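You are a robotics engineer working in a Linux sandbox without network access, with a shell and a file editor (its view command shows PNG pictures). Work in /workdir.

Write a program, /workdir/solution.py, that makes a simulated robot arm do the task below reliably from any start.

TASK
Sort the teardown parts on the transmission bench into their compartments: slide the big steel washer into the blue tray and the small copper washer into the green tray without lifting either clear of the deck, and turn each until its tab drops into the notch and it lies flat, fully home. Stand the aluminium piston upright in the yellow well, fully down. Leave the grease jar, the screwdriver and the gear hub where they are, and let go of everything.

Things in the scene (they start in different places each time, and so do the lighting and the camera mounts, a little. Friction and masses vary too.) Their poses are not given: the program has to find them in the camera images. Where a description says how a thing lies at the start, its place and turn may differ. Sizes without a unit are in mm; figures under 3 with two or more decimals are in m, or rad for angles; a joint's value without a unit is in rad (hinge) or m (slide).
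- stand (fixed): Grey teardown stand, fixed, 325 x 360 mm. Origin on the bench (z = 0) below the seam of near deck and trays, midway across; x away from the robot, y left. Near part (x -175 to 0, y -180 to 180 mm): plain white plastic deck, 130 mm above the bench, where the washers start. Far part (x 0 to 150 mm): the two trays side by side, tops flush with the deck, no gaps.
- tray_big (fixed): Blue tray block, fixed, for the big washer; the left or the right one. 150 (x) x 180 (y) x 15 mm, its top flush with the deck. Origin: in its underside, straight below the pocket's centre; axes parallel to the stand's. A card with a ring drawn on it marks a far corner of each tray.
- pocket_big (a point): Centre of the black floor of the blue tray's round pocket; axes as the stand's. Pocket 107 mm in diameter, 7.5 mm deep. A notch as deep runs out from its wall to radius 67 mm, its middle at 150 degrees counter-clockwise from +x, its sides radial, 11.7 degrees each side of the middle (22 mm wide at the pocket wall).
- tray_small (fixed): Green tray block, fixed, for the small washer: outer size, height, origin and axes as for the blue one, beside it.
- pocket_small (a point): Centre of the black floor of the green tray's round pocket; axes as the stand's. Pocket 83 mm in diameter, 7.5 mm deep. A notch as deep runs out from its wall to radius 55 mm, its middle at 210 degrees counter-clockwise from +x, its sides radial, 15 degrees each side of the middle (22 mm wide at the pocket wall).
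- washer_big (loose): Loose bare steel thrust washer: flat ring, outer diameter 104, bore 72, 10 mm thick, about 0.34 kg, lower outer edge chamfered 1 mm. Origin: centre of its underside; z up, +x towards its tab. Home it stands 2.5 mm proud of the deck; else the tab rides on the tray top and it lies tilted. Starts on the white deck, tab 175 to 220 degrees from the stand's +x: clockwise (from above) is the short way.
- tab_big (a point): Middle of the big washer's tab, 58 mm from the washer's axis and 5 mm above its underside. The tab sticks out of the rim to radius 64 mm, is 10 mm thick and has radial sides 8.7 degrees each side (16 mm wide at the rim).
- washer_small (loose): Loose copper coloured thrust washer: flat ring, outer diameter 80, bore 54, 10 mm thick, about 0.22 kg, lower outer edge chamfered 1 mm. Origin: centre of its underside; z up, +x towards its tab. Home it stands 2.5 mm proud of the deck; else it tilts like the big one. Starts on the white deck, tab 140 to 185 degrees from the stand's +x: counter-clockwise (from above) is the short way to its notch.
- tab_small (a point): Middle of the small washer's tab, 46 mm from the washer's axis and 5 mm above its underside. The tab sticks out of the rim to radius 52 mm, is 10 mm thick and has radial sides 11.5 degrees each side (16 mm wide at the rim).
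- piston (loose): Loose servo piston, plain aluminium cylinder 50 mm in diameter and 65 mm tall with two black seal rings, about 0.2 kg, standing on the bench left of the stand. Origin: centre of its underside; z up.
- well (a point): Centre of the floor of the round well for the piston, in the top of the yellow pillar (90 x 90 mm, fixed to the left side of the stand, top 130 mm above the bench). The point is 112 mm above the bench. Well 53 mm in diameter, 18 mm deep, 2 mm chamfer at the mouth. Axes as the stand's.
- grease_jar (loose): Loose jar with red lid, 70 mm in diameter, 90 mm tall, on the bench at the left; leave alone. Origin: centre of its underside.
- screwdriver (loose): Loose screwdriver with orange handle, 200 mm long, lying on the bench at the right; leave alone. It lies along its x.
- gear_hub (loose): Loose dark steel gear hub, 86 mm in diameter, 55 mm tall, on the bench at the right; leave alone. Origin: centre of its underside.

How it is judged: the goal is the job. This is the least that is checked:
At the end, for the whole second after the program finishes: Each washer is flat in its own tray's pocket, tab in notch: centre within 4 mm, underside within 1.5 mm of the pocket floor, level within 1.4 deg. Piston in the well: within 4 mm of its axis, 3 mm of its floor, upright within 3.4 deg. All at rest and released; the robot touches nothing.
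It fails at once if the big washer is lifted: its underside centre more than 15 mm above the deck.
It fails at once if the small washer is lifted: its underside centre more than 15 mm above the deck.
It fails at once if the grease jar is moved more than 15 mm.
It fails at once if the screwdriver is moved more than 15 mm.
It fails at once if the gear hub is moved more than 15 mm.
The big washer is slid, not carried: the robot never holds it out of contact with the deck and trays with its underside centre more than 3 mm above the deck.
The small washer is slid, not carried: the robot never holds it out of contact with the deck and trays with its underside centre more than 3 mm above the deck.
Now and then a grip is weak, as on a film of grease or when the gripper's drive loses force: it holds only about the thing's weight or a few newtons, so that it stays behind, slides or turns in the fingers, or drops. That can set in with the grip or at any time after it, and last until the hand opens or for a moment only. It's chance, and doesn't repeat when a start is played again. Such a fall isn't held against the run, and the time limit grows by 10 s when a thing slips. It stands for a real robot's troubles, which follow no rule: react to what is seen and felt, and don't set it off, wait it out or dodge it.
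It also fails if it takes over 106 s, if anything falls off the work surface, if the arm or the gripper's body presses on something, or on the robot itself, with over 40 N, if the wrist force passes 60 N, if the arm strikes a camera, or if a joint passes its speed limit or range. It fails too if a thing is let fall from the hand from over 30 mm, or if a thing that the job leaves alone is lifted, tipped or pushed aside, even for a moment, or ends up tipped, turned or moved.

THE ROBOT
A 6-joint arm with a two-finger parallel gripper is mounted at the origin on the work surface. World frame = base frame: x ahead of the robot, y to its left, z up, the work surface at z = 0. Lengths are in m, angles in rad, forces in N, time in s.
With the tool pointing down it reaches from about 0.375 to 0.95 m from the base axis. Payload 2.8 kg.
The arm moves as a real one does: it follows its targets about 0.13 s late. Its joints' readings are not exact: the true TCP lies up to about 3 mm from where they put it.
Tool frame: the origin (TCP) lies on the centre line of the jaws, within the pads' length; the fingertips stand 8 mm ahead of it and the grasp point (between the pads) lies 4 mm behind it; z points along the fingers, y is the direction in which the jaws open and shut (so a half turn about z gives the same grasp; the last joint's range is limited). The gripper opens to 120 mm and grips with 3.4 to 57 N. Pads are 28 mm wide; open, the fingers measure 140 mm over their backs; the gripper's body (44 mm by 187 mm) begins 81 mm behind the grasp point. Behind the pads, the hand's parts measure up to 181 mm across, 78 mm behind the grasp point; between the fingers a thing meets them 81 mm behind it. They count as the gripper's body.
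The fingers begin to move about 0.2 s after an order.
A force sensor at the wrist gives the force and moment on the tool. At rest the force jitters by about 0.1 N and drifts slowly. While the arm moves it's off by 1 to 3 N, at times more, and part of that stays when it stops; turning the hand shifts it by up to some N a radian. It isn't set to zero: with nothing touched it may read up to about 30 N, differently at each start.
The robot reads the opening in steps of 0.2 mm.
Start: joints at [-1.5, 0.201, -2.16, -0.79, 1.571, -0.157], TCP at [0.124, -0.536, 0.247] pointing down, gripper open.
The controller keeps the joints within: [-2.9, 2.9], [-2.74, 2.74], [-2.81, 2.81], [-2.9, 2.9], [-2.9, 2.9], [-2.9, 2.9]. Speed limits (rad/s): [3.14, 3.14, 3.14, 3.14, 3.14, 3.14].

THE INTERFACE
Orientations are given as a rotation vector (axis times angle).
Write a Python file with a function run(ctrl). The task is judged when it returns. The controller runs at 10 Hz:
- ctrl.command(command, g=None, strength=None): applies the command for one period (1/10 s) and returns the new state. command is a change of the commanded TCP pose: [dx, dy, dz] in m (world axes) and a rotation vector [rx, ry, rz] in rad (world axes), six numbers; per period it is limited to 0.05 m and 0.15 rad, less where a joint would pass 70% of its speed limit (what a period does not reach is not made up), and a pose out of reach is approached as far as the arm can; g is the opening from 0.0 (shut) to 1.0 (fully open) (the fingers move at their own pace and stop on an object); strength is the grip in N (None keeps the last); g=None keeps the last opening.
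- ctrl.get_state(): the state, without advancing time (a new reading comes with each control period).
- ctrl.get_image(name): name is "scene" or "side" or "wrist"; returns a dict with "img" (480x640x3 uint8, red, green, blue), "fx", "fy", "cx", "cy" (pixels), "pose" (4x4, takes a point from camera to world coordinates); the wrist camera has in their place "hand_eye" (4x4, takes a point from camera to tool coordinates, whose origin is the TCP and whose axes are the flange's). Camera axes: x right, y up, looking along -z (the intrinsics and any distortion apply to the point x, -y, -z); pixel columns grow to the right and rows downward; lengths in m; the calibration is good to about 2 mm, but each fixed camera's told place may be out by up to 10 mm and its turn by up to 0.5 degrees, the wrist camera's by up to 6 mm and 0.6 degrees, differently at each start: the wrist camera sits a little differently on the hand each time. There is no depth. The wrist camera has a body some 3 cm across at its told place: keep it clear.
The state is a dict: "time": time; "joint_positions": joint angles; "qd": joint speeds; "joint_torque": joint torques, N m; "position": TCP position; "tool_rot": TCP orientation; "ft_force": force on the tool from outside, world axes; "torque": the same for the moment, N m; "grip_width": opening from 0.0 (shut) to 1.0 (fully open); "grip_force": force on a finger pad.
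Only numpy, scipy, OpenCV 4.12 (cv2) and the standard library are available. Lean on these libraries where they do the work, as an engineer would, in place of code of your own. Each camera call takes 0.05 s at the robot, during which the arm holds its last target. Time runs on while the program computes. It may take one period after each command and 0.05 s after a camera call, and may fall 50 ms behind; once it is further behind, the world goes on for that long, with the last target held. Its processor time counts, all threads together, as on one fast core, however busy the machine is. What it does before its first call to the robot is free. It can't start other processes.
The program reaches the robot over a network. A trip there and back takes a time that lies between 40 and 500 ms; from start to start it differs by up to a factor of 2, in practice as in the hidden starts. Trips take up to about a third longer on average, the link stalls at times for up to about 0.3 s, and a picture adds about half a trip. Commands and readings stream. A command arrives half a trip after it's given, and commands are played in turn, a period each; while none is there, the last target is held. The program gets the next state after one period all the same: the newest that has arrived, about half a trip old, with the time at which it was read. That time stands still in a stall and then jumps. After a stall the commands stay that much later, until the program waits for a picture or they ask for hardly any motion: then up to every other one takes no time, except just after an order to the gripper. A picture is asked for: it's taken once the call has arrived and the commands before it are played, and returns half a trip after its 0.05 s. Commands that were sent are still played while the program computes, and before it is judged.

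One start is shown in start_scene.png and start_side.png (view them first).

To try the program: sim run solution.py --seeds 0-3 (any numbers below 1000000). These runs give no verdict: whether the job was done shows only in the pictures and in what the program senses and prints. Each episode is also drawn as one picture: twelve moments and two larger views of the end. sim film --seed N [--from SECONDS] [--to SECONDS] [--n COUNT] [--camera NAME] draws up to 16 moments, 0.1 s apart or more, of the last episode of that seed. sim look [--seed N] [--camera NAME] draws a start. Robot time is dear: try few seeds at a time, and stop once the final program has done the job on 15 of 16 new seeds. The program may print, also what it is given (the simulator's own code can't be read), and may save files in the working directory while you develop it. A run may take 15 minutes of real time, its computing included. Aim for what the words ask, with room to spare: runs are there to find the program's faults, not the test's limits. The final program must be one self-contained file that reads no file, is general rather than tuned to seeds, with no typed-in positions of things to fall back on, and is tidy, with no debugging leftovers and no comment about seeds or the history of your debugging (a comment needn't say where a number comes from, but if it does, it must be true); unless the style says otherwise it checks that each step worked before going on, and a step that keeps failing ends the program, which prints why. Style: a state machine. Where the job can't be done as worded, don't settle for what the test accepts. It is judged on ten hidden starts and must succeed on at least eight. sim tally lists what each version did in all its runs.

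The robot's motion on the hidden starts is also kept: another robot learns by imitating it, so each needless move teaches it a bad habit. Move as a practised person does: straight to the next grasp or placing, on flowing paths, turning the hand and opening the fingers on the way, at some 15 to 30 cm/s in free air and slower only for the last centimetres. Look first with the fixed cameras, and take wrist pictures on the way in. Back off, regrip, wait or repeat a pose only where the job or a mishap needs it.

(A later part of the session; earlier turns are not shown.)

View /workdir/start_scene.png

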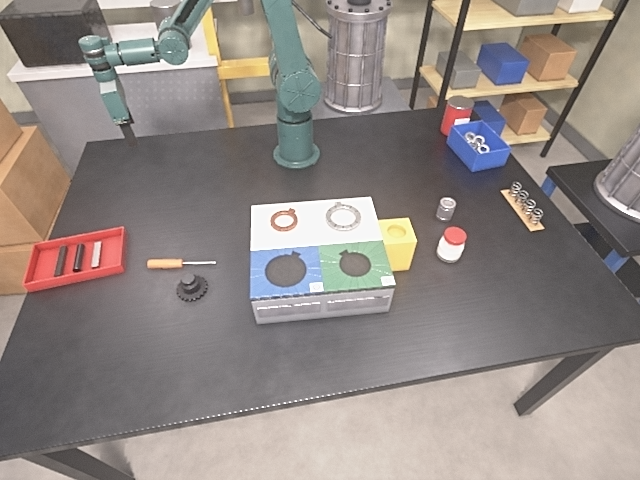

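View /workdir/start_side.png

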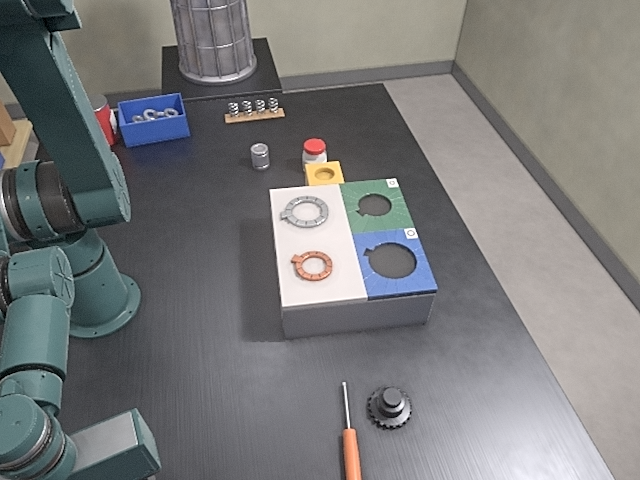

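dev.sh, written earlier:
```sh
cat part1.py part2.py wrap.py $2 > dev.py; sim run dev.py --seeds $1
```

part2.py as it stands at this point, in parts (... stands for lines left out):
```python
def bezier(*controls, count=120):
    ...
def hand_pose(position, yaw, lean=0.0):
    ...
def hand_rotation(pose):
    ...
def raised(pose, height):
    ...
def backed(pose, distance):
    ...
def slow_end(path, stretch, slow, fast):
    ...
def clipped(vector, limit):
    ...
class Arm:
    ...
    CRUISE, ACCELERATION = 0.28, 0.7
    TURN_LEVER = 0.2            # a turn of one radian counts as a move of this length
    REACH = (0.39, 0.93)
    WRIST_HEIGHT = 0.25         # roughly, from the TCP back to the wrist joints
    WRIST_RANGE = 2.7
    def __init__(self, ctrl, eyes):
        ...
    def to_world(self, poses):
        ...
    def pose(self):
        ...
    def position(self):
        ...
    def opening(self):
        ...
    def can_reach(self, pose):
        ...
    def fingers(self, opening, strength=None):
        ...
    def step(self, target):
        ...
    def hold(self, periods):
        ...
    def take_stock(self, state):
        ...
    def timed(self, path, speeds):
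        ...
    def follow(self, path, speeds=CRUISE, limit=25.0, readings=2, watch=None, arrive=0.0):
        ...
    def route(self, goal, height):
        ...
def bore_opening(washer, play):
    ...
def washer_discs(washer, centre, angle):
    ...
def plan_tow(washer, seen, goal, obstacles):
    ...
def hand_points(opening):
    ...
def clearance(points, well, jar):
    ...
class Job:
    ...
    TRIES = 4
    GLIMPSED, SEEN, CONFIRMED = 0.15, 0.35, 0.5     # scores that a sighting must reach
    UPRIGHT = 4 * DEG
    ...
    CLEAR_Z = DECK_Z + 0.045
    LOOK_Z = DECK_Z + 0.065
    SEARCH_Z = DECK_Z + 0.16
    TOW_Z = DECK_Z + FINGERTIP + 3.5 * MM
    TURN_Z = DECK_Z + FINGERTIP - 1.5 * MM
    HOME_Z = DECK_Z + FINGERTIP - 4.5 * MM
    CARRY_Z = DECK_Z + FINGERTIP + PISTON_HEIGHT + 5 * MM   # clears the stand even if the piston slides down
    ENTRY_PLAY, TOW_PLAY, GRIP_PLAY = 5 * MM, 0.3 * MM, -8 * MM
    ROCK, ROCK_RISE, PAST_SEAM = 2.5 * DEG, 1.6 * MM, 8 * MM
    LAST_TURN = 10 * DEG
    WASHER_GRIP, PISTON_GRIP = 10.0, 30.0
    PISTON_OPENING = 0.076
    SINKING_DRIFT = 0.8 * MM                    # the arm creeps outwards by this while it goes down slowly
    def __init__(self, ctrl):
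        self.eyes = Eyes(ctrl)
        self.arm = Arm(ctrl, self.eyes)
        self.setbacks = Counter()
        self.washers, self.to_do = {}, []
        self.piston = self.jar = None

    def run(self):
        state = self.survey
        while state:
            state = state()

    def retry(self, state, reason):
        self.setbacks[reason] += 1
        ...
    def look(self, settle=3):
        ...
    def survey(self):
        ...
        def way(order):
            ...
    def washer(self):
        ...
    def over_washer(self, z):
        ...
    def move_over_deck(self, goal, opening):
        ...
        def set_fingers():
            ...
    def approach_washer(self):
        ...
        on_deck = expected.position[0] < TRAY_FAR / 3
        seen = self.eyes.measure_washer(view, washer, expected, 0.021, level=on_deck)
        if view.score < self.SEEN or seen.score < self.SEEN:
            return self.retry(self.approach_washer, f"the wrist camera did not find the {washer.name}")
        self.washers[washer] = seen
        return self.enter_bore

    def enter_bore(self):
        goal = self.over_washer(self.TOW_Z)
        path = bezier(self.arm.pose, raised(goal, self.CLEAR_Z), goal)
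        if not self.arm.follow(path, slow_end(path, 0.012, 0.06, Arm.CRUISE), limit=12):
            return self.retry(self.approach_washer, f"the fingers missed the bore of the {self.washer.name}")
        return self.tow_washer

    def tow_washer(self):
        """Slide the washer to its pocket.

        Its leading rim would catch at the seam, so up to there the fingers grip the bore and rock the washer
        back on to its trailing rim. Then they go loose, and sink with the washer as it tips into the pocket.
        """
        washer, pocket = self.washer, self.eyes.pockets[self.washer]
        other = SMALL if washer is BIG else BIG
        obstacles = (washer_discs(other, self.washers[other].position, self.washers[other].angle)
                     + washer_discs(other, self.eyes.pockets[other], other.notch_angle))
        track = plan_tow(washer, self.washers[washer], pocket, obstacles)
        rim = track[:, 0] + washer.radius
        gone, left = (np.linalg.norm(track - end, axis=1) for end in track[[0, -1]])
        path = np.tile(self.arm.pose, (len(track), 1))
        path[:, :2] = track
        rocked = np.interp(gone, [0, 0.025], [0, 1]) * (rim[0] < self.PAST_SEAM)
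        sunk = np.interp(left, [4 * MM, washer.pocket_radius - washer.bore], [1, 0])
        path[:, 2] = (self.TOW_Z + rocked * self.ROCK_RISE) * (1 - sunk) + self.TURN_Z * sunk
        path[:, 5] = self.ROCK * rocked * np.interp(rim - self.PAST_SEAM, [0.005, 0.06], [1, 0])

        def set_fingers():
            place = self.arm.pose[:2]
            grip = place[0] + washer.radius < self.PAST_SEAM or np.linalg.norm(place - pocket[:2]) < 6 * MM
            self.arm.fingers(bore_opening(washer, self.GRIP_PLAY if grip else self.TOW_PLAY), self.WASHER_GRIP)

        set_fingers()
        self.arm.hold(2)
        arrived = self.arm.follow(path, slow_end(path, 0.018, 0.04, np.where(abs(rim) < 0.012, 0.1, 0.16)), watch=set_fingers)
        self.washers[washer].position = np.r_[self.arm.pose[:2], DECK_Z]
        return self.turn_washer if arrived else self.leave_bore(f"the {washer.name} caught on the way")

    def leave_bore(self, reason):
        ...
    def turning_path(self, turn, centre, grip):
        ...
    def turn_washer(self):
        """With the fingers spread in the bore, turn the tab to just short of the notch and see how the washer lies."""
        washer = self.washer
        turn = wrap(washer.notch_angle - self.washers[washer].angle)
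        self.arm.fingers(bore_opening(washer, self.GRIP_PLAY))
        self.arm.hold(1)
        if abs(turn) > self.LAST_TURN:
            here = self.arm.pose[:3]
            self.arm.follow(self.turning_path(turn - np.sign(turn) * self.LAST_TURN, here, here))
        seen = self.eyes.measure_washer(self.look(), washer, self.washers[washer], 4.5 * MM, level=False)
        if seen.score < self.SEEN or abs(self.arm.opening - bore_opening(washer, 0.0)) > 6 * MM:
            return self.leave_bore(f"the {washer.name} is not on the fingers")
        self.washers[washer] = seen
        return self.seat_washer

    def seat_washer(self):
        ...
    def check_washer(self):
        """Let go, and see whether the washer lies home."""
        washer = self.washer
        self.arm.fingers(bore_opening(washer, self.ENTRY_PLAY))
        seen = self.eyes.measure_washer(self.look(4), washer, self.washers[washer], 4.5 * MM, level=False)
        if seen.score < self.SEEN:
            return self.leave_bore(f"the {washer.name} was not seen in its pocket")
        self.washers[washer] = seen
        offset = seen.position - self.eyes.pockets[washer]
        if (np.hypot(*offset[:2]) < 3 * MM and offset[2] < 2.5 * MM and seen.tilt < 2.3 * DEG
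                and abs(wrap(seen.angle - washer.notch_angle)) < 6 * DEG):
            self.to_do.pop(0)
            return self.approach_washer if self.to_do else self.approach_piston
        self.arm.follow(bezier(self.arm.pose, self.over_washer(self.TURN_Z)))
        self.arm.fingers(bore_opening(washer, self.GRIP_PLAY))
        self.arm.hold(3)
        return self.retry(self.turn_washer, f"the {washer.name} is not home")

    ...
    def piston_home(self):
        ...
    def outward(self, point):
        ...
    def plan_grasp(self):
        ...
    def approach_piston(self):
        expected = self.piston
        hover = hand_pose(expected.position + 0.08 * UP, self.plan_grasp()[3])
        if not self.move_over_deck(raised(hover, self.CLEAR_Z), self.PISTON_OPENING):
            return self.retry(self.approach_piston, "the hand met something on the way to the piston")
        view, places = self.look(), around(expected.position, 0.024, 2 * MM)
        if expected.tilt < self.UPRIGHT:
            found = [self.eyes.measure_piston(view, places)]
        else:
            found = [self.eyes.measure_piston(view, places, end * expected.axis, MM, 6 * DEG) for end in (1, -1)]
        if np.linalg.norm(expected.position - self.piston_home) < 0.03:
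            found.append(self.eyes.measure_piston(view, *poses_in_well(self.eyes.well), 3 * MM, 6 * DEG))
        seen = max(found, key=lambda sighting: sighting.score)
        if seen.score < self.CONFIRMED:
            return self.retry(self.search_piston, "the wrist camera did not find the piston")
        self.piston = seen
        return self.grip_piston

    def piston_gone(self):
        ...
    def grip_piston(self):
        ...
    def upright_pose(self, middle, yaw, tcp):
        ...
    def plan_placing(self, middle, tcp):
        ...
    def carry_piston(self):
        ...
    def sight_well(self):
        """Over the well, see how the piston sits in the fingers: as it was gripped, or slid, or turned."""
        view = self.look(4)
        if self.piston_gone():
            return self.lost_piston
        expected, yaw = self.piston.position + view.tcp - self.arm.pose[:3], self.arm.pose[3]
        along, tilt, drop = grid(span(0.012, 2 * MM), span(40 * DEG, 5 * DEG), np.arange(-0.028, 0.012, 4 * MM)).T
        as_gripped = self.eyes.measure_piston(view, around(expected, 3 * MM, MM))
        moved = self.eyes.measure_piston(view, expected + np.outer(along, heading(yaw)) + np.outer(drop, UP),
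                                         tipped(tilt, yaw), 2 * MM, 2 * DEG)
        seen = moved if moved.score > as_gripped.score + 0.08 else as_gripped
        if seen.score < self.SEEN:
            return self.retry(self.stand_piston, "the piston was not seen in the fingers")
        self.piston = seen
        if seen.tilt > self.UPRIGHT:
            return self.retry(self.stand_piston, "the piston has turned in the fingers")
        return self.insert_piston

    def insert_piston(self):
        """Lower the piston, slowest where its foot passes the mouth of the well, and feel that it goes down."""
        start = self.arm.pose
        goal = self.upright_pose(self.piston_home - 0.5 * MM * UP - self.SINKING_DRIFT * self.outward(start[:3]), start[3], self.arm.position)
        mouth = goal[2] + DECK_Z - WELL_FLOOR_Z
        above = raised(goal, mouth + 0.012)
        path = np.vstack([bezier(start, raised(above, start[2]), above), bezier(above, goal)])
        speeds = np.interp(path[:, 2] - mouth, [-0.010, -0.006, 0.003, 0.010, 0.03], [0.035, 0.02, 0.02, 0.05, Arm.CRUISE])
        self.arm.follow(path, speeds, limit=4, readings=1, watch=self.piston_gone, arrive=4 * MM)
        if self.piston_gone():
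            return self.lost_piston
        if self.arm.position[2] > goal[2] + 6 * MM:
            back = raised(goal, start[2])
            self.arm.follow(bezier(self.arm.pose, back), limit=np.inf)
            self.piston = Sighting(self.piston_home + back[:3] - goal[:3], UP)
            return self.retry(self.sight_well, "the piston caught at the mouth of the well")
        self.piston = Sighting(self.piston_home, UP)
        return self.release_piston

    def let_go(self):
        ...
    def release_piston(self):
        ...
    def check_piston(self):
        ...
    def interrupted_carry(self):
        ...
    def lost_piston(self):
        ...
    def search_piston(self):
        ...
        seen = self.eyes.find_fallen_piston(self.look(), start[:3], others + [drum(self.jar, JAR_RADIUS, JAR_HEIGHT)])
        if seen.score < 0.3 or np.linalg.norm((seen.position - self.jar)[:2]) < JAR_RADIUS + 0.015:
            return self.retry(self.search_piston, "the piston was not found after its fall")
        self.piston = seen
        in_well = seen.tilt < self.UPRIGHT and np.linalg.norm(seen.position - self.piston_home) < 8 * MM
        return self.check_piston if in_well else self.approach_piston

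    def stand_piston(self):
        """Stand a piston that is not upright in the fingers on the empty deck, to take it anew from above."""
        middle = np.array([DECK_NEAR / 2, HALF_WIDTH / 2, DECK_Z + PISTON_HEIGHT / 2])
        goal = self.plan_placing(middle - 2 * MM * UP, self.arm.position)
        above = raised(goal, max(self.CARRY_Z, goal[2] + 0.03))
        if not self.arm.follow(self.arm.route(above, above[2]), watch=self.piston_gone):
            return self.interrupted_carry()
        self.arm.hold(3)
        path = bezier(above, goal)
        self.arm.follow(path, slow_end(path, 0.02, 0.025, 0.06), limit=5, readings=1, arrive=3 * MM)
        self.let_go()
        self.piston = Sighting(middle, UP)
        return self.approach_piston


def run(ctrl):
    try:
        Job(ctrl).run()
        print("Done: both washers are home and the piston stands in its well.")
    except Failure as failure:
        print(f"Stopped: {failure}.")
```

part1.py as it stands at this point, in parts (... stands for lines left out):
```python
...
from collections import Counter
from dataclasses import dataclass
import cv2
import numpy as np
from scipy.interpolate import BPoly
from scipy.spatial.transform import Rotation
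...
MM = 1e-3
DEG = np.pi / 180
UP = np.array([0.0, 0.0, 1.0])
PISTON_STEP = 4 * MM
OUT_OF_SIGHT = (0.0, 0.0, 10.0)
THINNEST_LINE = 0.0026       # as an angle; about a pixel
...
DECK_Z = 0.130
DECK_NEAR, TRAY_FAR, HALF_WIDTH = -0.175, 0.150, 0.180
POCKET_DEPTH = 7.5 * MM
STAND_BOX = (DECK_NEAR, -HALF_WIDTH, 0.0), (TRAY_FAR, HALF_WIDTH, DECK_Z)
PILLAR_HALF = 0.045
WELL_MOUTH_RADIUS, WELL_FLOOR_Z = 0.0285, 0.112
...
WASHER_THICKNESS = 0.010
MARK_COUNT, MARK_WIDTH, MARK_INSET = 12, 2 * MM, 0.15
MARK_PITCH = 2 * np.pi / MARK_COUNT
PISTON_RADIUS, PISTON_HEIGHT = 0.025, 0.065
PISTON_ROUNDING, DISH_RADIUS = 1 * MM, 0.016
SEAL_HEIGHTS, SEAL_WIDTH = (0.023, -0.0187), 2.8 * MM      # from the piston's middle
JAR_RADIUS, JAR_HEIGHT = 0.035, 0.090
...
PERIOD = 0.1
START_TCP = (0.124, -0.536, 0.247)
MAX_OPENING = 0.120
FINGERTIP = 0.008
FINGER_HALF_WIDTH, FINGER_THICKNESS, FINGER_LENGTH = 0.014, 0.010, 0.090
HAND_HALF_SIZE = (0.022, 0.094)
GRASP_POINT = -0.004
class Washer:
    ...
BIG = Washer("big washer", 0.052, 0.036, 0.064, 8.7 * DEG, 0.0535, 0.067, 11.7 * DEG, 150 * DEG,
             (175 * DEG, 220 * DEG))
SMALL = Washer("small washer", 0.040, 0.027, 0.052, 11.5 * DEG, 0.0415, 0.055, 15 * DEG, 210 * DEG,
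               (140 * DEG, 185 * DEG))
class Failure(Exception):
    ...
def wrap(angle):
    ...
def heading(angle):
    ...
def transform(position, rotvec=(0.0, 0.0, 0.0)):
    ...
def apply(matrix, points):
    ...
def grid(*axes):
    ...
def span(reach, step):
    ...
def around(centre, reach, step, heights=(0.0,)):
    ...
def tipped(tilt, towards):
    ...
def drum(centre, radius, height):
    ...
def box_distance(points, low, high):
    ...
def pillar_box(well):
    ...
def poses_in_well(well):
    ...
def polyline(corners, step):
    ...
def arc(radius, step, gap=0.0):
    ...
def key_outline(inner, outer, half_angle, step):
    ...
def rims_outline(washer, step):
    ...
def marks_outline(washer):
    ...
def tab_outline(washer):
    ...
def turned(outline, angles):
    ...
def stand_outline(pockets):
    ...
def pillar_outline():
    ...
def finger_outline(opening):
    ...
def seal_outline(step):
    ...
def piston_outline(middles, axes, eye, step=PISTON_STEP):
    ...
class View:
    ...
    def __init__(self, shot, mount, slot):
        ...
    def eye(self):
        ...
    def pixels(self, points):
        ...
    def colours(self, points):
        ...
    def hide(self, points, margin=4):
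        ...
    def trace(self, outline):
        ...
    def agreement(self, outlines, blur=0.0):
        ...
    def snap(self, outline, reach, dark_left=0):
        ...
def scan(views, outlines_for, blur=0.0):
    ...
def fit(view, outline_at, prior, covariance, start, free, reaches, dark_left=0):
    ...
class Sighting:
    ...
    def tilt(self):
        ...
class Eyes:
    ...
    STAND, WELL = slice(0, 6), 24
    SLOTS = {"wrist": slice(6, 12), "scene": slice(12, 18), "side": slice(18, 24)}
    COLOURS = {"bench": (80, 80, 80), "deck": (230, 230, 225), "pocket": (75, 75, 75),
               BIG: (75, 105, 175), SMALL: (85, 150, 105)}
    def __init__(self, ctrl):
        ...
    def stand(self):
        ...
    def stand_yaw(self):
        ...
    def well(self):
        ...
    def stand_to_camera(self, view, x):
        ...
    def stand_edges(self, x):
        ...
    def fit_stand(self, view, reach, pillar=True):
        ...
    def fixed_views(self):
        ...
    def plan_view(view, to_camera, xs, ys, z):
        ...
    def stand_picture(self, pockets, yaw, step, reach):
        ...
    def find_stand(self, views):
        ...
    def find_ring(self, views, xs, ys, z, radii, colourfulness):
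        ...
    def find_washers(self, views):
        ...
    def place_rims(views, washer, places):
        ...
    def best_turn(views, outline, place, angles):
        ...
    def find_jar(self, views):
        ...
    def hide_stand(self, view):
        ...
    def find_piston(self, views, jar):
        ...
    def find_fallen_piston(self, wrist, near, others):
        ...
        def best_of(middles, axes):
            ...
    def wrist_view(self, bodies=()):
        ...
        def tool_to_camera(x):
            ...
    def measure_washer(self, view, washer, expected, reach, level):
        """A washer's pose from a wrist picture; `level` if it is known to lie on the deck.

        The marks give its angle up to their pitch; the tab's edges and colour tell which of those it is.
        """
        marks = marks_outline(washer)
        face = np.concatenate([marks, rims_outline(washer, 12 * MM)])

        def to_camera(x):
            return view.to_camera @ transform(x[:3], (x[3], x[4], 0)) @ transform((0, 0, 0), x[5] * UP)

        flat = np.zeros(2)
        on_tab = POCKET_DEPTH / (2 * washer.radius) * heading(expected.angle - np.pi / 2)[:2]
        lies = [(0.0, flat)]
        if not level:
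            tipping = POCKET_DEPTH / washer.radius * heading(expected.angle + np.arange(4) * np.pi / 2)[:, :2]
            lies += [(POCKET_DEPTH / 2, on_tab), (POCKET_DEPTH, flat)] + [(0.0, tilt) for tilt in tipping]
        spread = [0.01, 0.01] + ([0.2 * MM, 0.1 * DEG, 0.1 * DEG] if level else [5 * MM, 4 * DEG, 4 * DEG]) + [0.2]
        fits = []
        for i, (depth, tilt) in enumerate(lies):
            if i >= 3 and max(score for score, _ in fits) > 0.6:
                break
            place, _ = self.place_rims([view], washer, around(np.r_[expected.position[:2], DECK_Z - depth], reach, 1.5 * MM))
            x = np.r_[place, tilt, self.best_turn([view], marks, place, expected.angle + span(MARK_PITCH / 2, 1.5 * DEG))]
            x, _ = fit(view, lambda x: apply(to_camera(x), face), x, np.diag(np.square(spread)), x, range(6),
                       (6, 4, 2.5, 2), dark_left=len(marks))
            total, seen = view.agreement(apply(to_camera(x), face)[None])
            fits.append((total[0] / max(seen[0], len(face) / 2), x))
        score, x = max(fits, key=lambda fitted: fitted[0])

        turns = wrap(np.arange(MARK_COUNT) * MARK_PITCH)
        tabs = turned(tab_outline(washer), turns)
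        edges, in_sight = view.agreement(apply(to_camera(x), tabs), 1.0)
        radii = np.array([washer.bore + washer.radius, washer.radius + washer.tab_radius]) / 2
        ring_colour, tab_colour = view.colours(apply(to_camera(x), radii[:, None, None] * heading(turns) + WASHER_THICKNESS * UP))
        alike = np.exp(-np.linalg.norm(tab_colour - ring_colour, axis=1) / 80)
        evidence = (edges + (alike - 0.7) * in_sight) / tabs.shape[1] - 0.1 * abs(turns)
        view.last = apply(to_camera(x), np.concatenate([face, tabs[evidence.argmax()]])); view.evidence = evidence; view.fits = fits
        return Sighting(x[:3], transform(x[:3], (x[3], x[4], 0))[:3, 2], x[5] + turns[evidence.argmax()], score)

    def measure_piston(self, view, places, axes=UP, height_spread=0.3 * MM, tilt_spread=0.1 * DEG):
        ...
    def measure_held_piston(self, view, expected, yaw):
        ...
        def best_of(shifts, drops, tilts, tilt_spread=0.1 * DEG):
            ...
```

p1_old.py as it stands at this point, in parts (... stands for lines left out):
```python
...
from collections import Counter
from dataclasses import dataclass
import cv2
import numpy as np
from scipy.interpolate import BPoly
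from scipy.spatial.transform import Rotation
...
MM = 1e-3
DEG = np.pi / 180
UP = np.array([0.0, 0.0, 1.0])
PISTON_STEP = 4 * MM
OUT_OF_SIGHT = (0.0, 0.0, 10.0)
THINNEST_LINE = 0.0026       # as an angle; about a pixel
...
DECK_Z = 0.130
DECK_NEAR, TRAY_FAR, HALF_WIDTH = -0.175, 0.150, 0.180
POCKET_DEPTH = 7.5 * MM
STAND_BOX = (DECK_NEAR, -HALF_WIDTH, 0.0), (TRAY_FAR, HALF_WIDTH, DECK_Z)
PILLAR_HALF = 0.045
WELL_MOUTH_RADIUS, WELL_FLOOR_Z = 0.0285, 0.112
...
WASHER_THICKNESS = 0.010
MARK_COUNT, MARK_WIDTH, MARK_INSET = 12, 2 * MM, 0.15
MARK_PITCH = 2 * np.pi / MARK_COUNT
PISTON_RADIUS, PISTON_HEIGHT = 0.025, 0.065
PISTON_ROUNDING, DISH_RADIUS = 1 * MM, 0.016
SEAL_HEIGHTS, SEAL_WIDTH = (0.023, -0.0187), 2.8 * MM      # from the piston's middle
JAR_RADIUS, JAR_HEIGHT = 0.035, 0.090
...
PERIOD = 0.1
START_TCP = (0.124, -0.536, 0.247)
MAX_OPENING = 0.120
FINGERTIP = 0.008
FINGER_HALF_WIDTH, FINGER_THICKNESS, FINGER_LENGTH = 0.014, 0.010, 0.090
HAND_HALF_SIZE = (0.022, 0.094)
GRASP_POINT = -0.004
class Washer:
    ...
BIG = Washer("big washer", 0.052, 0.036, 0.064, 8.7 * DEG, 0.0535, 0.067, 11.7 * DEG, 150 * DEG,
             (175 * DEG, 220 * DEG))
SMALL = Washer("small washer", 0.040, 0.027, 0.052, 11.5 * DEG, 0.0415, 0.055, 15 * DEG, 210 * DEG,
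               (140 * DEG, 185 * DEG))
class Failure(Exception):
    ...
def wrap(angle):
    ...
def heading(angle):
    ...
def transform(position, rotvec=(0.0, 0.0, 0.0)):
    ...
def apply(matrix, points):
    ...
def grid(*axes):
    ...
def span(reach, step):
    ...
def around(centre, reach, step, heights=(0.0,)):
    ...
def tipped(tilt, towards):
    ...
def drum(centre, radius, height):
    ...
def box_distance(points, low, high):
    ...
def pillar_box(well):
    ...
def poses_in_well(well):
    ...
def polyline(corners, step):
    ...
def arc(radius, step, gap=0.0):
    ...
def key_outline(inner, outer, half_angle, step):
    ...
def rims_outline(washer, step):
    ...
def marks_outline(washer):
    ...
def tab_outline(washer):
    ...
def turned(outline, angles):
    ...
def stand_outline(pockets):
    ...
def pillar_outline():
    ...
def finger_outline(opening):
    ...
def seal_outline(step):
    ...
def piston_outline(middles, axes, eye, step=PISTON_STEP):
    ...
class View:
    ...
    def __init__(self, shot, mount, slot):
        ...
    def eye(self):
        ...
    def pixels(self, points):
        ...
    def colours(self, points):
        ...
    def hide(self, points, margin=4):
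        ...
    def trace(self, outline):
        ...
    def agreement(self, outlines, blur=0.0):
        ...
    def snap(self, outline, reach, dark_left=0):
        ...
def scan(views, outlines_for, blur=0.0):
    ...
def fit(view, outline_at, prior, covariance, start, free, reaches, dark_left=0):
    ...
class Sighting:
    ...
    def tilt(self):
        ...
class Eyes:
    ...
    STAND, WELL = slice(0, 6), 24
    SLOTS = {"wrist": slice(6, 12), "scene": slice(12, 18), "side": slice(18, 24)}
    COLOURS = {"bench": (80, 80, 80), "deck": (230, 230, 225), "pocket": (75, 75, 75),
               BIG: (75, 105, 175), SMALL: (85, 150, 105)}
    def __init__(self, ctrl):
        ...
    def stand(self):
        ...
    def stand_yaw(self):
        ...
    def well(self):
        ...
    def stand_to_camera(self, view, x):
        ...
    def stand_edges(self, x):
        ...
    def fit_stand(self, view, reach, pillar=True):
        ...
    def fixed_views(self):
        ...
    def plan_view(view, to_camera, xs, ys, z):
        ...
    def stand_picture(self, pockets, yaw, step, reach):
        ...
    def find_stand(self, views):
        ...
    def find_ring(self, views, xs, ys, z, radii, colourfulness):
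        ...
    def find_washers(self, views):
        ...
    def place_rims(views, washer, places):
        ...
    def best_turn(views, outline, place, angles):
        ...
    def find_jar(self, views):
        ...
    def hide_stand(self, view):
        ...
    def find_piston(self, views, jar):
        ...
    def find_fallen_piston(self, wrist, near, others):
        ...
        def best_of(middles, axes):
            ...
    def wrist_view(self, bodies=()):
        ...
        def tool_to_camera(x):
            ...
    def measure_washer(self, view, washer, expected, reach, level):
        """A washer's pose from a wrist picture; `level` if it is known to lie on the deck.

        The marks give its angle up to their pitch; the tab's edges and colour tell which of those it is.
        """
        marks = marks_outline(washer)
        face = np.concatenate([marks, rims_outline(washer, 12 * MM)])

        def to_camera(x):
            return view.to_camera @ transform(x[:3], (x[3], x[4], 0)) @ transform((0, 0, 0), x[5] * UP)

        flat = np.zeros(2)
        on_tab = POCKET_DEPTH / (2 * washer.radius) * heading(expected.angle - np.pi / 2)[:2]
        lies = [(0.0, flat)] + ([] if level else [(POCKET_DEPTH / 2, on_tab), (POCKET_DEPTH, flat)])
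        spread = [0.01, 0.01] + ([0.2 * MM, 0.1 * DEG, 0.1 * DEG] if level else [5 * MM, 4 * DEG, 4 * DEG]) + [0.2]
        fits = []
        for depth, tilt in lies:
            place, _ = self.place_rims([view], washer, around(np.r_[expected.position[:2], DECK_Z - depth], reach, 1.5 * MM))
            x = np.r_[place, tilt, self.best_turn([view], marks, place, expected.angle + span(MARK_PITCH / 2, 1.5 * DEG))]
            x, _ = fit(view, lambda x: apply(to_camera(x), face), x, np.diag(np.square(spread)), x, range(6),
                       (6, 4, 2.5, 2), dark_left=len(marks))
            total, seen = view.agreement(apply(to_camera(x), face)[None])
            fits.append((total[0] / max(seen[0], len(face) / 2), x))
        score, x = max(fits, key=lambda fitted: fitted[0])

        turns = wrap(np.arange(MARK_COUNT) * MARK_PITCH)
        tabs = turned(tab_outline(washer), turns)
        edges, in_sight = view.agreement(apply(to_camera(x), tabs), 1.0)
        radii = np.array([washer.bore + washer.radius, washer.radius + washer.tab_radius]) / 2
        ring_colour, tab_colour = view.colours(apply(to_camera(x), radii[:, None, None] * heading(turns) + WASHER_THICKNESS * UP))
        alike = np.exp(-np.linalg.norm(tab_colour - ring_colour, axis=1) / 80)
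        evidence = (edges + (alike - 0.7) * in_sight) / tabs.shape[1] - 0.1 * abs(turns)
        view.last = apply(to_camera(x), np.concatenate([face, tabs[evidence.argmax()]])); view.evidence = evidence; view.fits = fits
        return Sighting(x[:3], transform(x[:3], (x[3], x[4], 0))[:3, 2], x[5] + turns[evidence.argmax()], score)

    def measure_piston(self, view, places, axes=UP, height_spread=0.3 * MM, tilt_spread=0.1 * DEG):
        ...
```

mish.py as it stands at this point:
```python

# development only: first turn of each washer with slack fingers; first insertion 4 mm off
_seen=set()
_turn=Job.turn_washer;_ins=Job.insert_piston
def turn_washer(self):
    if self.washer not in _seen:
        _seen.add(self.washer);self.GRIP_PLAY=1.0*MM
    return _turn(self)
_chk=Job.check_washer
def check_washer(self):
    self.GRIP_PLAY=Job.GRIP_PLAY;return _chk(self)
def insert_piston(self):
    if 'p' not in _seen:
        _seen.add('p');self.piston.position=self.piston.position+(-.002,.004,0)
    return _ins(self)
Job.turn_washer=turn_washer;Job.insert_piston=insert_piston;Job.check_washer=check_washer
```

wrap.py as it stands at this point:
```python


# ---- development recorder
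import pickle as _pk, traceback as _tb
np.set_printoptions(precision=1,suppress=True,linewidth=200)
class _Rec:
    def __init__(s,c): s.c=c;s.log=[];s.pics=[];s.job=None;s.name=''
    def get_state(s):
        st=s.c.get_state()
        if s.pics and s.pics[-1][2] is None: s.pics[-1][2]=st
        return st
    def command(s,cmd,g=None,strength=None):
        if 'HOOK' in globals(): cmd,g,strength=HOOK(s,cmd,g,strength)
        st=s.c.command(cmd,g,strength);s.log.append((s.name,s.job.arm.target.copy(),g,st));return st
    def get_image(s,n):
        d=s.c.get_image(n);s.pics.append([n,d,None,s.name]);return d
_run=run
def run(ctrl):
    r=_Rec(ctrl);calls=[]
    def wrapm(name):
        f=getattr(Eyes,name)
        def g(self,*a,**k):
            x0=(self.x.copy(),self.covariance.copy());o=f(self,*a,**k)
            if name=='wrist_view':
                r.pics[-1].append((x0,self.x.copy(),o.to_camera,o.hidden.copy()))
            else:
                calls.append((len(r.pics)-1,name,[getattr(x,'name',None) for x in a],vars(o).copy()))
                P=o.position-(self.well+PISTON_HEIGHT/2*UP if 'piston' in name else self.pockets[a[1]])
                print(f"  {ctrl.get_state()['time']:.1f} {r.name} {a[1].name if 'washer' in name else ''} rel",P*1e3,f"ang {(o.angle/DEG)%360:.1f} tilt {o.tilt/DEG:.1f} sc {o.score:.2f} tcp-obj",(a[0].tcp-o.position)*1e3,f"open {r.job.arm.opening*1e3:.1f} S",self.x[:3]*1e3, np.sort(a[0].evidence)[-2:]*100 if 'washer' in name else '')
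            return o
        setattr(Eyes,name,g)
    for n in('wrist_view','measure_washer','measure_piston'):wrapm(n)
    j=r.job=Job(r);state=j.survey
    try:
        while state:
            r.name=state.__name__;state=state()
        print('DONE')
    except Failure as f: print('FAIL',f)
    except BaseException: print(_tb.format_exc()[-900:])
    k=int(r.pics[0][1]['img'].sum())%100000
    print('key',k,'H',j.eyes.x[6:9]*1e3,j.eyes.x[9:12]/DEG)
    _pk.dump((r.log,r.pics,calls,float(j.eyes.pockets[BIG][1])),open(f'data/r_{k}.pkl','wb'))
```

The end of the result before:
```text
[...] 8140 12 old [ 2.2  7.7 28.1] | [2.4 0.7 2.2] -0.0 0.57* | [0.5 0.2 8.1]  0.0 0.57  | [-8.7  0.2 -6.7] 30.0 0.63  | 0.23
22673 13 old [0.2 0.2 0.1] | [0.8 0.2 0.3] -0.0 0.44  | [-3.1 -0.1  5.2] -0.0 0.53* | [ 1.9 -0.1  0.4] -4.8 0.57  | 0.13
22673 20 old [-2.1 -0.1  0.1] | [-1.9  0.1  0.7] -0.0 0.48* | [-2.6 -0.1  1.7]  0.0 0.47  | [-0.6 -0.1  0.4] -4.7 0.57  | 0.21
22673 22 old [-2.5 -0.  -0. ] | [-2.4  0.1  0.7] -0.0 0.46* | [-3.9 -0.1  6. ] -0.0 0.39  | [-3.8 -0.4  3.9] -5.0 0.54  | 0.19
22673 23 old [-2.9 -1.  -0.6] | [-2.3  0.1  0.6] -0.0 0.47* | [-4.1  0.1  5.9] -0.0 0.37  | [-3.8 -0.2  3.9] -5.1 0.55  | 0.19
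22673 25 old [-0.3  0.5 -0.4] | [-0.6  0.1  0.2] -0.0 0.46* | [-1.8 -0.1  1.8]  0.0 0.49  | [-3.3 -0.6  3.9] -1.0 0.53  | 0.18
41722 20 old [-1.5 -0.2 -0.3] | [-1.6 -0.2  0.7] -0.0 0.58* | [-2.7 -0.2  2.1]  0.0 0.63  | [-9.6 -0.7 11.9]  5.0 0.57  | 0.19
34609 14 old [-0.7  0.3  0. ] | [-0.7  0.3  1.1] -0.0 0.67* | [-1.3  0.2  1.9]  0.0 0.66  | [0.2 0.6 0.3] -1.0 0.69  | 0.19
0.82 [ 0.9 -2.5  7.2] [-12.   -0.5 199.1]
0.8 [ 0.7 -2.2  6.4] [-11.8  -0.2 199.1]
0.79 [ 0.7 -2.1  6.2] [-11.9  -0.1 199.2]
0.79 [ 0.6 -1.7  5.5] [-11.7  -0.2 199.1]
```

```bash
cd /workdir && python3 - <<'E'
s=open('part1.py').read()
def rep(a,b):
    global s
    assert s.count(a)==1,a
    s=s.replace(a,b)
rep("as_gripped.score + 0.08","as_gripped.score + 0.15")
rep("""        for i, (depth, tilt) in enumerate(lies):
            if i >= 3 and max(score for score, _ in fits) > 0.6:
                break
""","""        for depth, tilt in lies:
""")
rep("""        lies = [(0.0, flat)]
        if not level:
            tipping = POCKET_DEPTH / washer.radius * heading(expected.angle + np.arange(4) * np.pi / 2)[:, :2]
            lies += [(POCKET_DEPTH / 2, on_tab), (POCKET_DEPTH, flat)] + [(0.0, tilt) for tilt in tipping]
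""","""        lies = [(0.0, flat)] + ([] if level else [(POCKET_DEPTH / 2, on_tab), (POCKET_DEPTH, flat)])
""")
open('part1.py','w').write(s)
s=open('part2.py').read()
rep("""    def enter_bore(self):
        goal = self.over_washer(self.TOW_Z)
""","""    def sinking(self, place):
        \"\"\"How far, from 0 to 1, the fingers have gone down with a washer at that place (x, y) into its pocket.\"\"\"
        left = np.linalg.norm(place - self.eyes.pockets[self.washer][:2], axis=-1)
        return np.interp(left, [4 * MM, self.washer.pocket_radius - self.washer.bore], [1, 0])

    def enter_bore(self):
        sunk = self.sinking(self.washers[self.washer].position[:2])
        goal = self.over_washer(self.TOW_Z * (1 - sunk) + self.TURN_Z * sunk)
""")
rep("""        gone, left = (np.linalg.norm(track - end, axis=1) for end in track[[0, -1]])
""","")
rep("""np.interp(gone, [0, 0.025], [0, 1]) * (rim[0] < self.PAST_SEAM)
        sunk = np.interp(left, [4 * MM, washer.pocket_radius - washer.bore], [1, 0])
""","""np.interp(np.linalg.norm(track - track[0], axis=1), [0, 0.025], [0, 1]) * (rim[0] < self.PAST_SEAM)
        sunk = self.sinking(track)
""")
rep("""            place = self.arm.pose[:2]
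            grip = place[0] + washer.radius < self.PAST_SEAM or np.linalg.norm(place - pocket[:2]) < 6 * MM
""","""            grip = self.arm.pose[0] + washer.radius < self.PAST_SEAM
""")
rep("""self.GRIP_PLAY))
        self.arm.hold(1)
        if abs""","""self.GRIP_PLAY))
        self.arm.hold(2)
        if abs""")
rep("""        self.arm.follow(bezier(self.arm.pose, self.over_washer(self.TURN_Z)))
        self.arm.fingers(bore_opening(washer, self.GRIP_PLAY))
        self.arm.hold(3)
""","""        self.arm.follow(bezier(self.arm.pose, self.over_washer(self.TURN_Z)))
        self.arm.fingers(bore_opening(washer, self.GRIP_PLAY))
        self.arm.hold(2)
""")
rep("if seen.score < self.CONFIRMED:","if seen.score < (self.SEEN if seen.tilt < self.UPRIGHT else self.CONFIRMED):")
a=s.index("        expected, yaw = self.piston.position + view.tcp");b=s.index("    def insert_piston")
s=s[:a]+'''        expected = self.piston.position + view.tcp - self.arm.pose[:3]
        seen, askew = self.eyes.measure_held_piston(view, expected, self.arm.pose[3])
        if seen.score < self.SEEN:
            return self.retry(self.stand_piston, "the piston was not seen in the fingers")
        self.piston = seen
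        return self.retry(self.stand_piston, "the piston sits askew in the fingers") if askew else self.insert_piston

'''+s[b:]
rep("""            return self.retry(self.sight_well, "the piston caught at the mouth of the well")
""","""            reason = "the piston caught at the mouth of the well"
            return self.retry(self.stand_piston if self.setbacks[reason] == 1 else self.sight_well, reason)
""")
a=s.index("    def stand_piston");b=s.index("def run(")
s=s[:a]+'''    def stand_piston(self):
        """Stand a piston that sits badly in the fingers on the empty deck, feeling for it, to take it anew from above."""
        middle = np.array([DECK_NEAR / 2, HALF_WIDTH / 2, DECK_Z + PISTON_HEIGHT / 2])
        goal = self.plan_placing(middle, self.arm.position)
        above, near = raised(goal, max(self.CARRY_Z, goal[2] + 0.03)), raised(goal, goal[2] + 0.012)
        path = np.vstack([self.arm.route(above, above[2]), bezier(above, near)])
        if not self.arm.follow(path, slow_end(path, above[2] - near[2] + 0.01, 0.08, Arm.CRUISE), watch=self.piston_gone):
            return self.interrupted_carry()
        self.arm.hold(3)
        self.arm.follow(bezier(near, near - (0, 0, 0.024, 0, 0, 0)), 0.02, limit=5, readings=1, arrive=3 * MM)
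        self.let_go()
        self.piston = Sighting(middle, UP)
        return self.approach_piston


'''+s[b:]
open('part2.py','w').write(s)
s=open('wrap.py').read()
rep("""            else:
                calls""","""            else:
                o0=o
                if name=='measure_held_piston': o=o[0];print('   held',[(round(q.score,2),round(q.tilt/DEG)) for q in a[0].both])
                calls""")
rep("""            return o
        setattr""","""                o=o0
            return o
        setattr""")
rep("'measure_piston'):","'measure_piston','measure_held_piston'):")
open('wrap.py','w').write(s)
E
cat > slide.py <<'E'

# development only: the first grasp of the piston is too high (as if slid) or leaning (as if turned), unknown to the program
_grip=Job.grip_piston;_carry=Job.carry_piston
def grip_piston(self):
    if not getattr(self,'done',0):
        self.done=True;self.kind=int(self.jar[0]*1e3)%2;pg=self.plan_grasp
        def bad():
            g=pg().copy()
            if self.kind: g[2]+=.011;self.dz=.011
            else: g[4]=-.3;self.dz=0
            return g
        self.plan_grasp=bad;r=_grip(self);del self.plan_grasp;print('kind',self.kind)
        self.piston.position=self.piston.position+self.dz*UP
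        if not self.kind:
            s=self.arm.pose;g=s.copy();g[2]+=.02;g[4]=0;self.arm.follow(bezier(s,raised(s,g[2]),g),limit=np.inf);self.piston.position=self.piston.position+.02*UP
        return r
    return _grip(self)
Job.grip_piston=grip_piston
E
bash dev.sh 12 mish.py; bash dev.sh 13,14,1 slide.py
```

```text
seed 12: stopped at 0.00 s: the program stopped with an error, or used up its computing time (0.0 s)
  peaks (forces smoothed over 0.04 s; joint_speed as a share of its limit): {'wrist_N': 0.0, 'joint_speed': 0.0}
  printed:
    Traceback (most recent call last):
      File "/workdir/dev.py", line 1324
        def retry(self, state, reason):
                                       ^
    IndentationError: unindent does not match any outer indentation level
1 run
seed 13: stopped at 0.00 s: the program stopped with an error, or used up its computing time (0.0 s)
  peaks (forces smoothed over 0.04 s; joint_speed as a share of its limit): {'wrist_N': 0.0, 'joint_speed': 0.0}
  printed:
    Traceback (most recent call last):
      File "/workdir/dev.py", line 1324
        def retry(self, state, reason):
                                       ^
    IndentationError: unindent does not match any outer indentation level
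seed 14: stopped at 0.00 s: the program stopped with an error, or used up its computing time (0.0 s)
  peaks (forces smoothed over 0.04 s; joint_speed as a share of its limit): {'wrist_N': 0.0, 'joint_speed': 0.0}
  printed:
    Traceback (most recent call last):
      File "/workdir/dev.py", line 1324
        def retry(self, state, reason):
                                       ^
    IndentationError: unindent does not match any outer indentation level
seed 1: stopped at 0.00 s: the program stopped with an error, or used up its computing time (0.0 s)
  peaks (forces smoothed over 0.04 s; joint_speed as a share of its limit): {'wrist_N': 0.0, 'joint_speed': 0.0}
  printed:
    Traceback (most recent call last):
      File "/workdir/dev.py", line 1324
        def retry(self, state, reason):
                                       ^
    IndentationError: unindent does not match any outer indentation level
3 run
```

```bash
cd /workdir && python3 - <<'E'
s=open('part2.py').read()
b=s.index("\ndef run(self)")
s=s[:b+1]+s[s.rindex("def run(ctrl)"):]
open('part2.py','w').write(s)
E
echo 'cat part1.py part2.py wrap.py $2 > dev.py; python3 -m py_compile dev.py && sim run dev.py --seeds $1' > dev.sh; tail -30 part2.py; wc -l part2.py; bash dev.sh 12 mish.py; bash dev.sh 13,14,1 slide.py
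```

```text
        self.arm.follow(self.arm.route(raised(hand_pose(start[:3], start[3]), self.SEARCH_Z), self.LOOK_Z), limit=np.inf)
        others = [drum(seen.position, washer.radius, WASHER_THICKNESS) for washer, seen in self.washers.items()]
        seen = self.eyes.find_fallen_piston(self.look(), start[:3], others + [drum(self.jar, JAR_RADIUS, JAR_HEIGHT)])
        if seen.score < 0.3 or np.linalg.norm((seen.position - self.jar)[:2]) < JAR_RADIUS + 0.015:
            return self.retry(self.search_piston, "the piston was not found after its fall")
        self.piston = seen
        in_well = seen.tilt < self.UPRIGHT and np.linalg.norm(seen.position - self.piston_home) < 8 * MM
        return self.check_piston if in_well else self.approach_piston

    def stand_piston(self):
        """Stand a piston that sits badly in the fingers on the empty deck, feeling for it, to take it anew from above."""
        middle = np.array([DECK_NEAR / 2, HALF_WIDTH / 2, DECK_Z + PISTON_HEIGHT / 2])
        goal = self.plan_placing(middle, self.arm.position)
        above, near = raised(goal, max(self.CARRY_Z, goal[2] + 0.03)), raised(goal, goal[2] + 0.012)
        path = np.vstack([self.arm.route(above, above[2]), bezier(above, near)])
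        if not self.arm.follow(path, slow_end(path, above[2] - near[2] + 0.01, 0.08, Arm.CRUISE), watch=self.piston_gone):
            return self.interrupted_carry()
        self.arm.hold(3)
        self.arm.follow(bezier(near, near - (0, 0, 0.024, 0, 0, 0)), 0.02, limit=5, readings=1, arrive=3 * MM)
        self.let_go()
        self.piston = Sighting(middle, UP)
        return self.approach_piston


def run(ctrl):
    try:
        Job(ctrl).run()
        print("Done: both washers are home and the piston stands in its well.")
    except Failure as failure:
        print(f"Stopped: {failure}.")
610 part2.py
seed 12: ran (54.0 s, 0.58 s of it while the program computed)
  peaks (forces smoothed over 0.04 s; joint_speed as a share of its limit): {'wrist_N': 41.66, 'joint_speed': 0.44}
  printed:
      4.5 approach_washer big washer rel [-174.7  178.7    7.5] ang 196.2 tilt 0.0 sc 0.84 tcp-obj [-1.7 -4.2 63. ] open 35.3 S [612.6  97.6   1.6] [-20.8  73. ]
      9.4 turn_washer big washer rel [-1.7  0.3  2.8] ang 192.4 tilt 5.0 sc 0.92 tcp-obj [ 1.2 -0.7  9.9] open 44.1 S [613.3  97.9   1.9] [-9.6 89.5]
      11.3 check_washer big washer rel [-1.5 -0.4  2.7] ang 191.6 tilt 5.2 sc 0.91 tcp-obj [ 2.  -1.4  8. ] open 35.3 S [613.6  98.5   1.9] [-14.4  92.8]
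    Trying again: the big washer is not home.
      14.6 turn_washer big washer rel [-2.4  1.   3.1] ang 160.4 tilt 4.8 sc 0.91 tcp-obj [ 0.7 -0.6  9.9] open 47.8 S [614.   98.1   2. ] [ 3.5 63.7]
      16.0 check_washer big washer rel [ 1.5  1.1 -1.6] ang 152.0 tilt 0.4 sc 0.93 tcp-obj [ 0.  -0.2 11.8] open 35.5 S [613.9  97.8   2. ] [-10.5 102.2]
      17.8 approach_washer small washer rel [-161.3 -183.6    7.5] ang 169.8 tilt 0.0 sc 0.83 tcp-obj [ 4.  -0.3 65.2] open 13.9 S [613.2  97.2   1.8] [-20.9  66.7]
      22.5 turn_washer small washer rel [-1.  -1.3  2.9] ang 172.0 tilt 5.1 sc 0.88 tcp-obj [ 1.3  0.5 11. ] open 23.9 S [613.1  97.9   1.6] [-8.9 51.8]
      24.4 check_washer small washer rel [-0.8 -1.   3. ] ang 172.5 tilt 4.9 sc 0.89 tcp-obj [1.  1.9 7.7] open 13.9 S [613.4  98.2   1.5] [-12.9  -0.7]
    Trying again: the small washer is not home.
      27.5 turn_washer small washer rel [-1.7 -0.4  3.4] ang 200.1 tilt 6.2 sc 0.85 tcp-obj [0.8 1.  9.7] open 27.0 S [613.1  98.2   1.6] [-10.5  49.3]
      28.9 check_washer small washer rel [ 1.6 -0.4 -0.1] ang 208.6 tilt 1.0 sc 0.86 tcp-obj [-0.7  0.7 10.2] open 14.1 S [613.5  98.6   1.7] [-20.   71.5]
      31.2 approach_piston  rel [-101.6   98.7 -112. ] ang 0.0 tilt 0.0 sc 0.85 tcp-obj [  2.1  -1.1 141.8] open 76.0 S [612.4  99.3   1.9] 
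       held [(np.float64(0.52), 0), (np.float64(0.47), 0), (np.float64(0.57), 5)]
      34.9 sight_well  rel [-1.5  0.9 56.6] ang 0.0 tilt 0.0 sc 0.52 tcp-obj [-2.7  5.   6.6] open 49.6 S [612.9  98.    1.7] 
    Trying again: the piston caught at the mouth of the well.
       held [(np.float64(0.26), 0), (np.float64(0.47), 0), (np.float64(0.52), 2)]
      38.1 sight_well  rel [-1.7  1.  47.1] ang 0.0 tilt 0.0 sc 0.47 tcp-obj [ 0.2 -0.7 15.5] open 49.6 S [612.7  98.3   1.7] 
    Trying again: the piston caught at the mouth of the well.
      46.3 approach_piston  rel [ -55.3 -137.    18. ] ang 0.0 tilt 0.0 sc 0.49 tcp-obj [-2.   1.  79.3] open 76.0 S [613.5  98.1   2.3] 
       held [(np.float64(0.47), 0), (np.float64(0.53), 0), (np.float64(0.59), 5)]
      49.4 sight_well  rel [ 3.6 -4.9 56.3] ang 0.0 tilt 0.0 sc 0.47 tcp-obj [0.1 0.1 6.9] open 49.6 S [612.9  98.6   2.1] 
      52.6 check_piston  rel [-1.7  2.5 -2.8] ang 0.0 tilt 0.0 sc 0.59 tcp-obj [ 0.6 -2.8 67.4] open 76.0 S [613.   98.5   2.1] 
    DONE
    key 22673 H [-1.1 -1.6 -3.1] [ 0.1 -0.3  0.3]
seed 12 drawn, picture: /workdir/pics/film_51_12.png
1 run
seed 13: ran (31.27 s, 0.64 s of it while the program computed)
  peaks (forces smoothed over 0.04 s; joint_speed as a share of its limit): {'wrist_N': 9.87, 'joint_speed': 0.4}
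  printed:
      4.0 approach_washer small washer rel [-177.4 -174.6    7.5] ang 151.0 tilt 0.0 sc 0.70 tcp-obj [-1.3 -2.1 64.7] open 13.9 S [628.7   4.4   0.2] [-6.2 30.2]
      9.2 turn_washer small washer rel [-0.5 -1.3  3. ] ang 197.5 tilt 7.0 sc 0.77 tcp-obj [ 0.4 -0.2  8.9] open 26.6 S [628.8   6.1   0.5] [-15.9  77.8]
      10.8 check_washer small washer rel [ 1.  -1.9  0.1] ang 211.3 tilt 1.3 sc 0.77 tcp-obj [ 0.4  1.  11.3] open 14.1 S [628.8   6.3   0.3] [-0.2 82. ]
      12.6 approach_washer big washer rel [-170.9  184.9    7.5] ang 198.4 tilt 0.0 sc 0.84 tcp-obj [ 2.5 -1.2 65.2] open 35.3 S [628.4   5.7   0.1] [10.2 66.3]
      17.6 turn_washer big washer rel [-1.2  0.2  2.5] ang 159.6 tilt 4.6 sc 0.91 tcp-obj [ 0.  -1.  10.2] open 47.8 S [629.5   5.5   0.5] [-0.5 83.2]
      18.9 check_washer big washer rel [-0.  1. -1.] ang 151.0 tilt 0.6 sc 0.91 tcp-obj [-0.9 -0.4 10.3] open 35.5 S [629.5   5.1   0.7] [-16.8 116.4]
      22.3 approach_piston  rel [-201.7  148.  -112. ] ang 0.0 tilt 0.0 sc 0.56 tcp-obj [  1.9   0.1 142.5] open 76.0 S [629.5   5.1   0.7] 
    kind 1
       held [(np.float64(0.2), 0), (np.float64(0.59), 0), (np.float64(0.45), 19)]
      26.7 sight_well  rel [-1.8  4.1 45.5] ang 0.0 tilt 0.0 sc 0.59 tcp-obj [-0.1  0.5 17.2] open 49.6 S [628.7   5.4   0.9] 
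      29.8 check_piston  rel [-0.5 -1.2  2.5] ang 0.0 tilt 0.0 sc 0.57 tcp-obj [-1.   1.1 72.1] open 76.0 S [629.    5.9   1.3] 
    DONE
    key 41722 H [-3.7  0.8 -2.5] [-0.2  0.2  0.4]
seed 14: ran (38.6 s, 0.61 s of it while the program computed)
  peaks (forces smoothed over 0.04 s; joint_speed as a share of its limit): {'wrist_N': 10.75, 'joint_speed': 0.41}
  printed:
      3.9 approach_washer small washer rel [-165.2  178.6    7.5] ang 160.4 tilt 0.0 sc 0.72 tcp-obj [ 0.4 -2.6 65. ] open 13.9 S [608.5 -89.5   0.1] [-4.8 71.8]
      8.8 turn_washer small washer rel [-1.3 -0.3  3.6] ang 197.4 tilt 6.1 sc 0.78 tcp-obj [1.2 0.4 9.3] open 27.0 S [608.8 -89.5   0.4] [ 7.  25.4]
      10.2 check_washer small washer rel [-0.2 -1.6 -0.1] ang 209.8 tilt 1.6 sc 0.80 tcp-obj [0.4 1.2 9.7] open 14.1 S [608.5 -88.9   0. ] [ 0.8 62.8]
      12.0 approach_washer big washer rel [-167.  -172.2    7.5] ang 185.4 tilt 0.0 sc 0.80 tcp-obj [ 2.8  0.6 64.8] open 35.3 S [608.5 -90.   -0. ] [-10.3  62.5]
      16.8 turn_washer big washer rel [-1.3 -1.4  3.6] ang 162.7 tilt 4.4 sc 0.89 tcp-obj [1.4 0.6 9.8] open 47.0 S [608.6 -88.9  -0. ] [ 8.5 47.8]
      18.2 check_washer big washer rel [ 0.6  0.7 -0.7] ang 149.1 tilt 0.4 sc 0.88 tcp-obj [-0.4 -0.6  9.9] open 35.5 S [609.  -89.2   0. ] [-10.5  89.3]
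      20.9 approach_piston  rel [   5.6  279.9 -112. ] ang 0.0 tilt 0.0 sc 0.76 tcp-obj [  2.4  -2.3 142.2] open 76.0 S [608.9 -89.2   0. ] 
    kind 0
       held [(np.float64(0.11), 0), (np.float64(0.31), 0), (np.float64(0.57), 36)]
      25.7 sight_well  rel [-0.  14.  61.1] ang 0.0 tilt 35.6 sc 0.57 tcp-obj [ 0.1 -8.3  1.9] open 49.6 S [608.5 -89.3   0.4] 
    Trying again: the piston sits askew in the fingers.
      31.1 approach_piston  rel [ -55.5 -160.7   18. ] ang 0.0 tilt 0.0 sc 0.44 tcp-obj [-2.1 27.2 79.6] open 76.0 S [608.9 -89.7   0.5] 
       held [(np.float64(0.45), 0), (np.float64(0.51), 0), (np.float64(0.46), 3)]
      34.2 sight_well  rel [ 0.6 -6.6 56.4] ang 0.0 tilt 0.0 sc 0.45 tcp-obj [0.3 0.8 6.5] open 49.6 S [608.7 -88.9   0.6] 
      37.2 check_piston  rel [ 0.3  1.4 -0.5] ang 0.0 tilt 0.0 sc 0.66 tcp-obj [-1.8 -0.3 64.2] open 76.0 S [608.9 -88.9   0.8] 
    DONE
    key 6223 H [-2.8  2.1 -0.7] [ 0.  -0.3  0.3]
seed 1: ran (36.54 s, 0.64 s of it while the program computed)
  peaks (forces smoothed over 0.04 s; joint_speed as a share of its limit): {'wrist_N': 13.66, 'joint_speed': 0.32}
  printed:
      3.7 approach_washer big washer rel [-171.9   -4.9    7.5] ang 181.2 tilt 0.0 sc 0.81 tcp-obj [ 0.1 -4.8 64.4] open 35.3 S [559.6  59.2   0.1] [12.  72.2]
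      7.9 turn_washer big washer rel [0.8 0.2 2.4] ang 160.4 tilt 4.9 sc 0.88 tcp-obj [ 0.2 -0.7 10.7] open 48.0 S [558.8  59.9   0.3] [-13.5  64.2]
      9.3 check_washer big washer rel [ 1.2 -0.4 -0.9] ang 151.0 tilt 0.2 sc 0.91 tcp-obj [-2.3 -0.2 10.6] open 35.5 S [558.9  59.7   0.2] [-10.5 100.8]
      11.4 approach_washer small washer rel [-164.    -3.3    7.5] ang 173.4 tilt 0.0 sc 0.68 tcp-obj [ 4.8 -9.2 64.7] open 13.9 S [558.6  59.9   0. ] [-15.7  15.1]
      15.6 turn_washer small washer rel [-0.5  0.7  2.1] ang 197.5 tilt 6.4 sc 0.80 tcp-obj [ 0.7 -0.5 11.2] open 27.0 S [558.7  60.1   0.1] [-11.5  48. ]
      17.1 check_washer small washer rel [ 0.4  0.3 -1.5] ang 208.4 tilt 1.0 sc 0.74 tcp-obj [-0.4 -0.4 11. ] open 14.1 S [558.2  60.4  -0.1] [-19.3  52.9]
      19.2 approach_piston  rel [  56.2  118.9 -112. ] ang 0.0 tilt 0.0 sc 0.74 tcp-obj [ -1.6   1.5 142.4] open 76.0 S [558.   61.5   0. ] 
    kind 0
       held [(np.float64(0.13), 0), (np.float64(0.37), 0), (np.float64(0.52), 25)]
      23.5 sight_well  rel [-2.7 10.9 57.4] ang 0.0 tilt 24.8 sc 0.52 tcp-obj [ 0.8 -4.3  6.4] open 49.6 S [558.   59.9  -0.2] 
    Trying again: the piston sits askew in the fingers.
      28.9 approach_piston  rel [ -55.2 -142.1   18. ] ang 0.0 tilt 0.0 sc 0.53 tcp-obj [-3.2  7.9 79.3] open 76.0 S [558.6  59.7   0. ] 
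       held [(np.float64(0.65), 0), (np.float64(0.64), 0), (np.float64(0.54), 4)]
      32.0 sight_well  rel [ 2.4 -4.6 56.4] ang 0.0 tilt 0.0 sc 0.65 tcp-obj [-0.  -0.4  6.6] open 49.6 S [558.1  59.9   0.1] 
      35.1 check_piston  rel [ 0.2  1.7 -1.3] ang 0.0 tilt 0.0 sc 0.63 tcp-obj [-1.9 -2.5 65.4] open 76.0 S [558.4  60.1   0.4] 
    DONE
    key 89601 H [ 2.6  1.7 -0.7] [ 0.2 -0.2  0. ]
seed 1 drawn, picture: /workdir/pics/film_54_1.png
seed 13 drawn, picture: /workdir/pics/film_54_13.png
seed 14 drawn, picture: /workdir/pics/film_54_14.png
3 run
```

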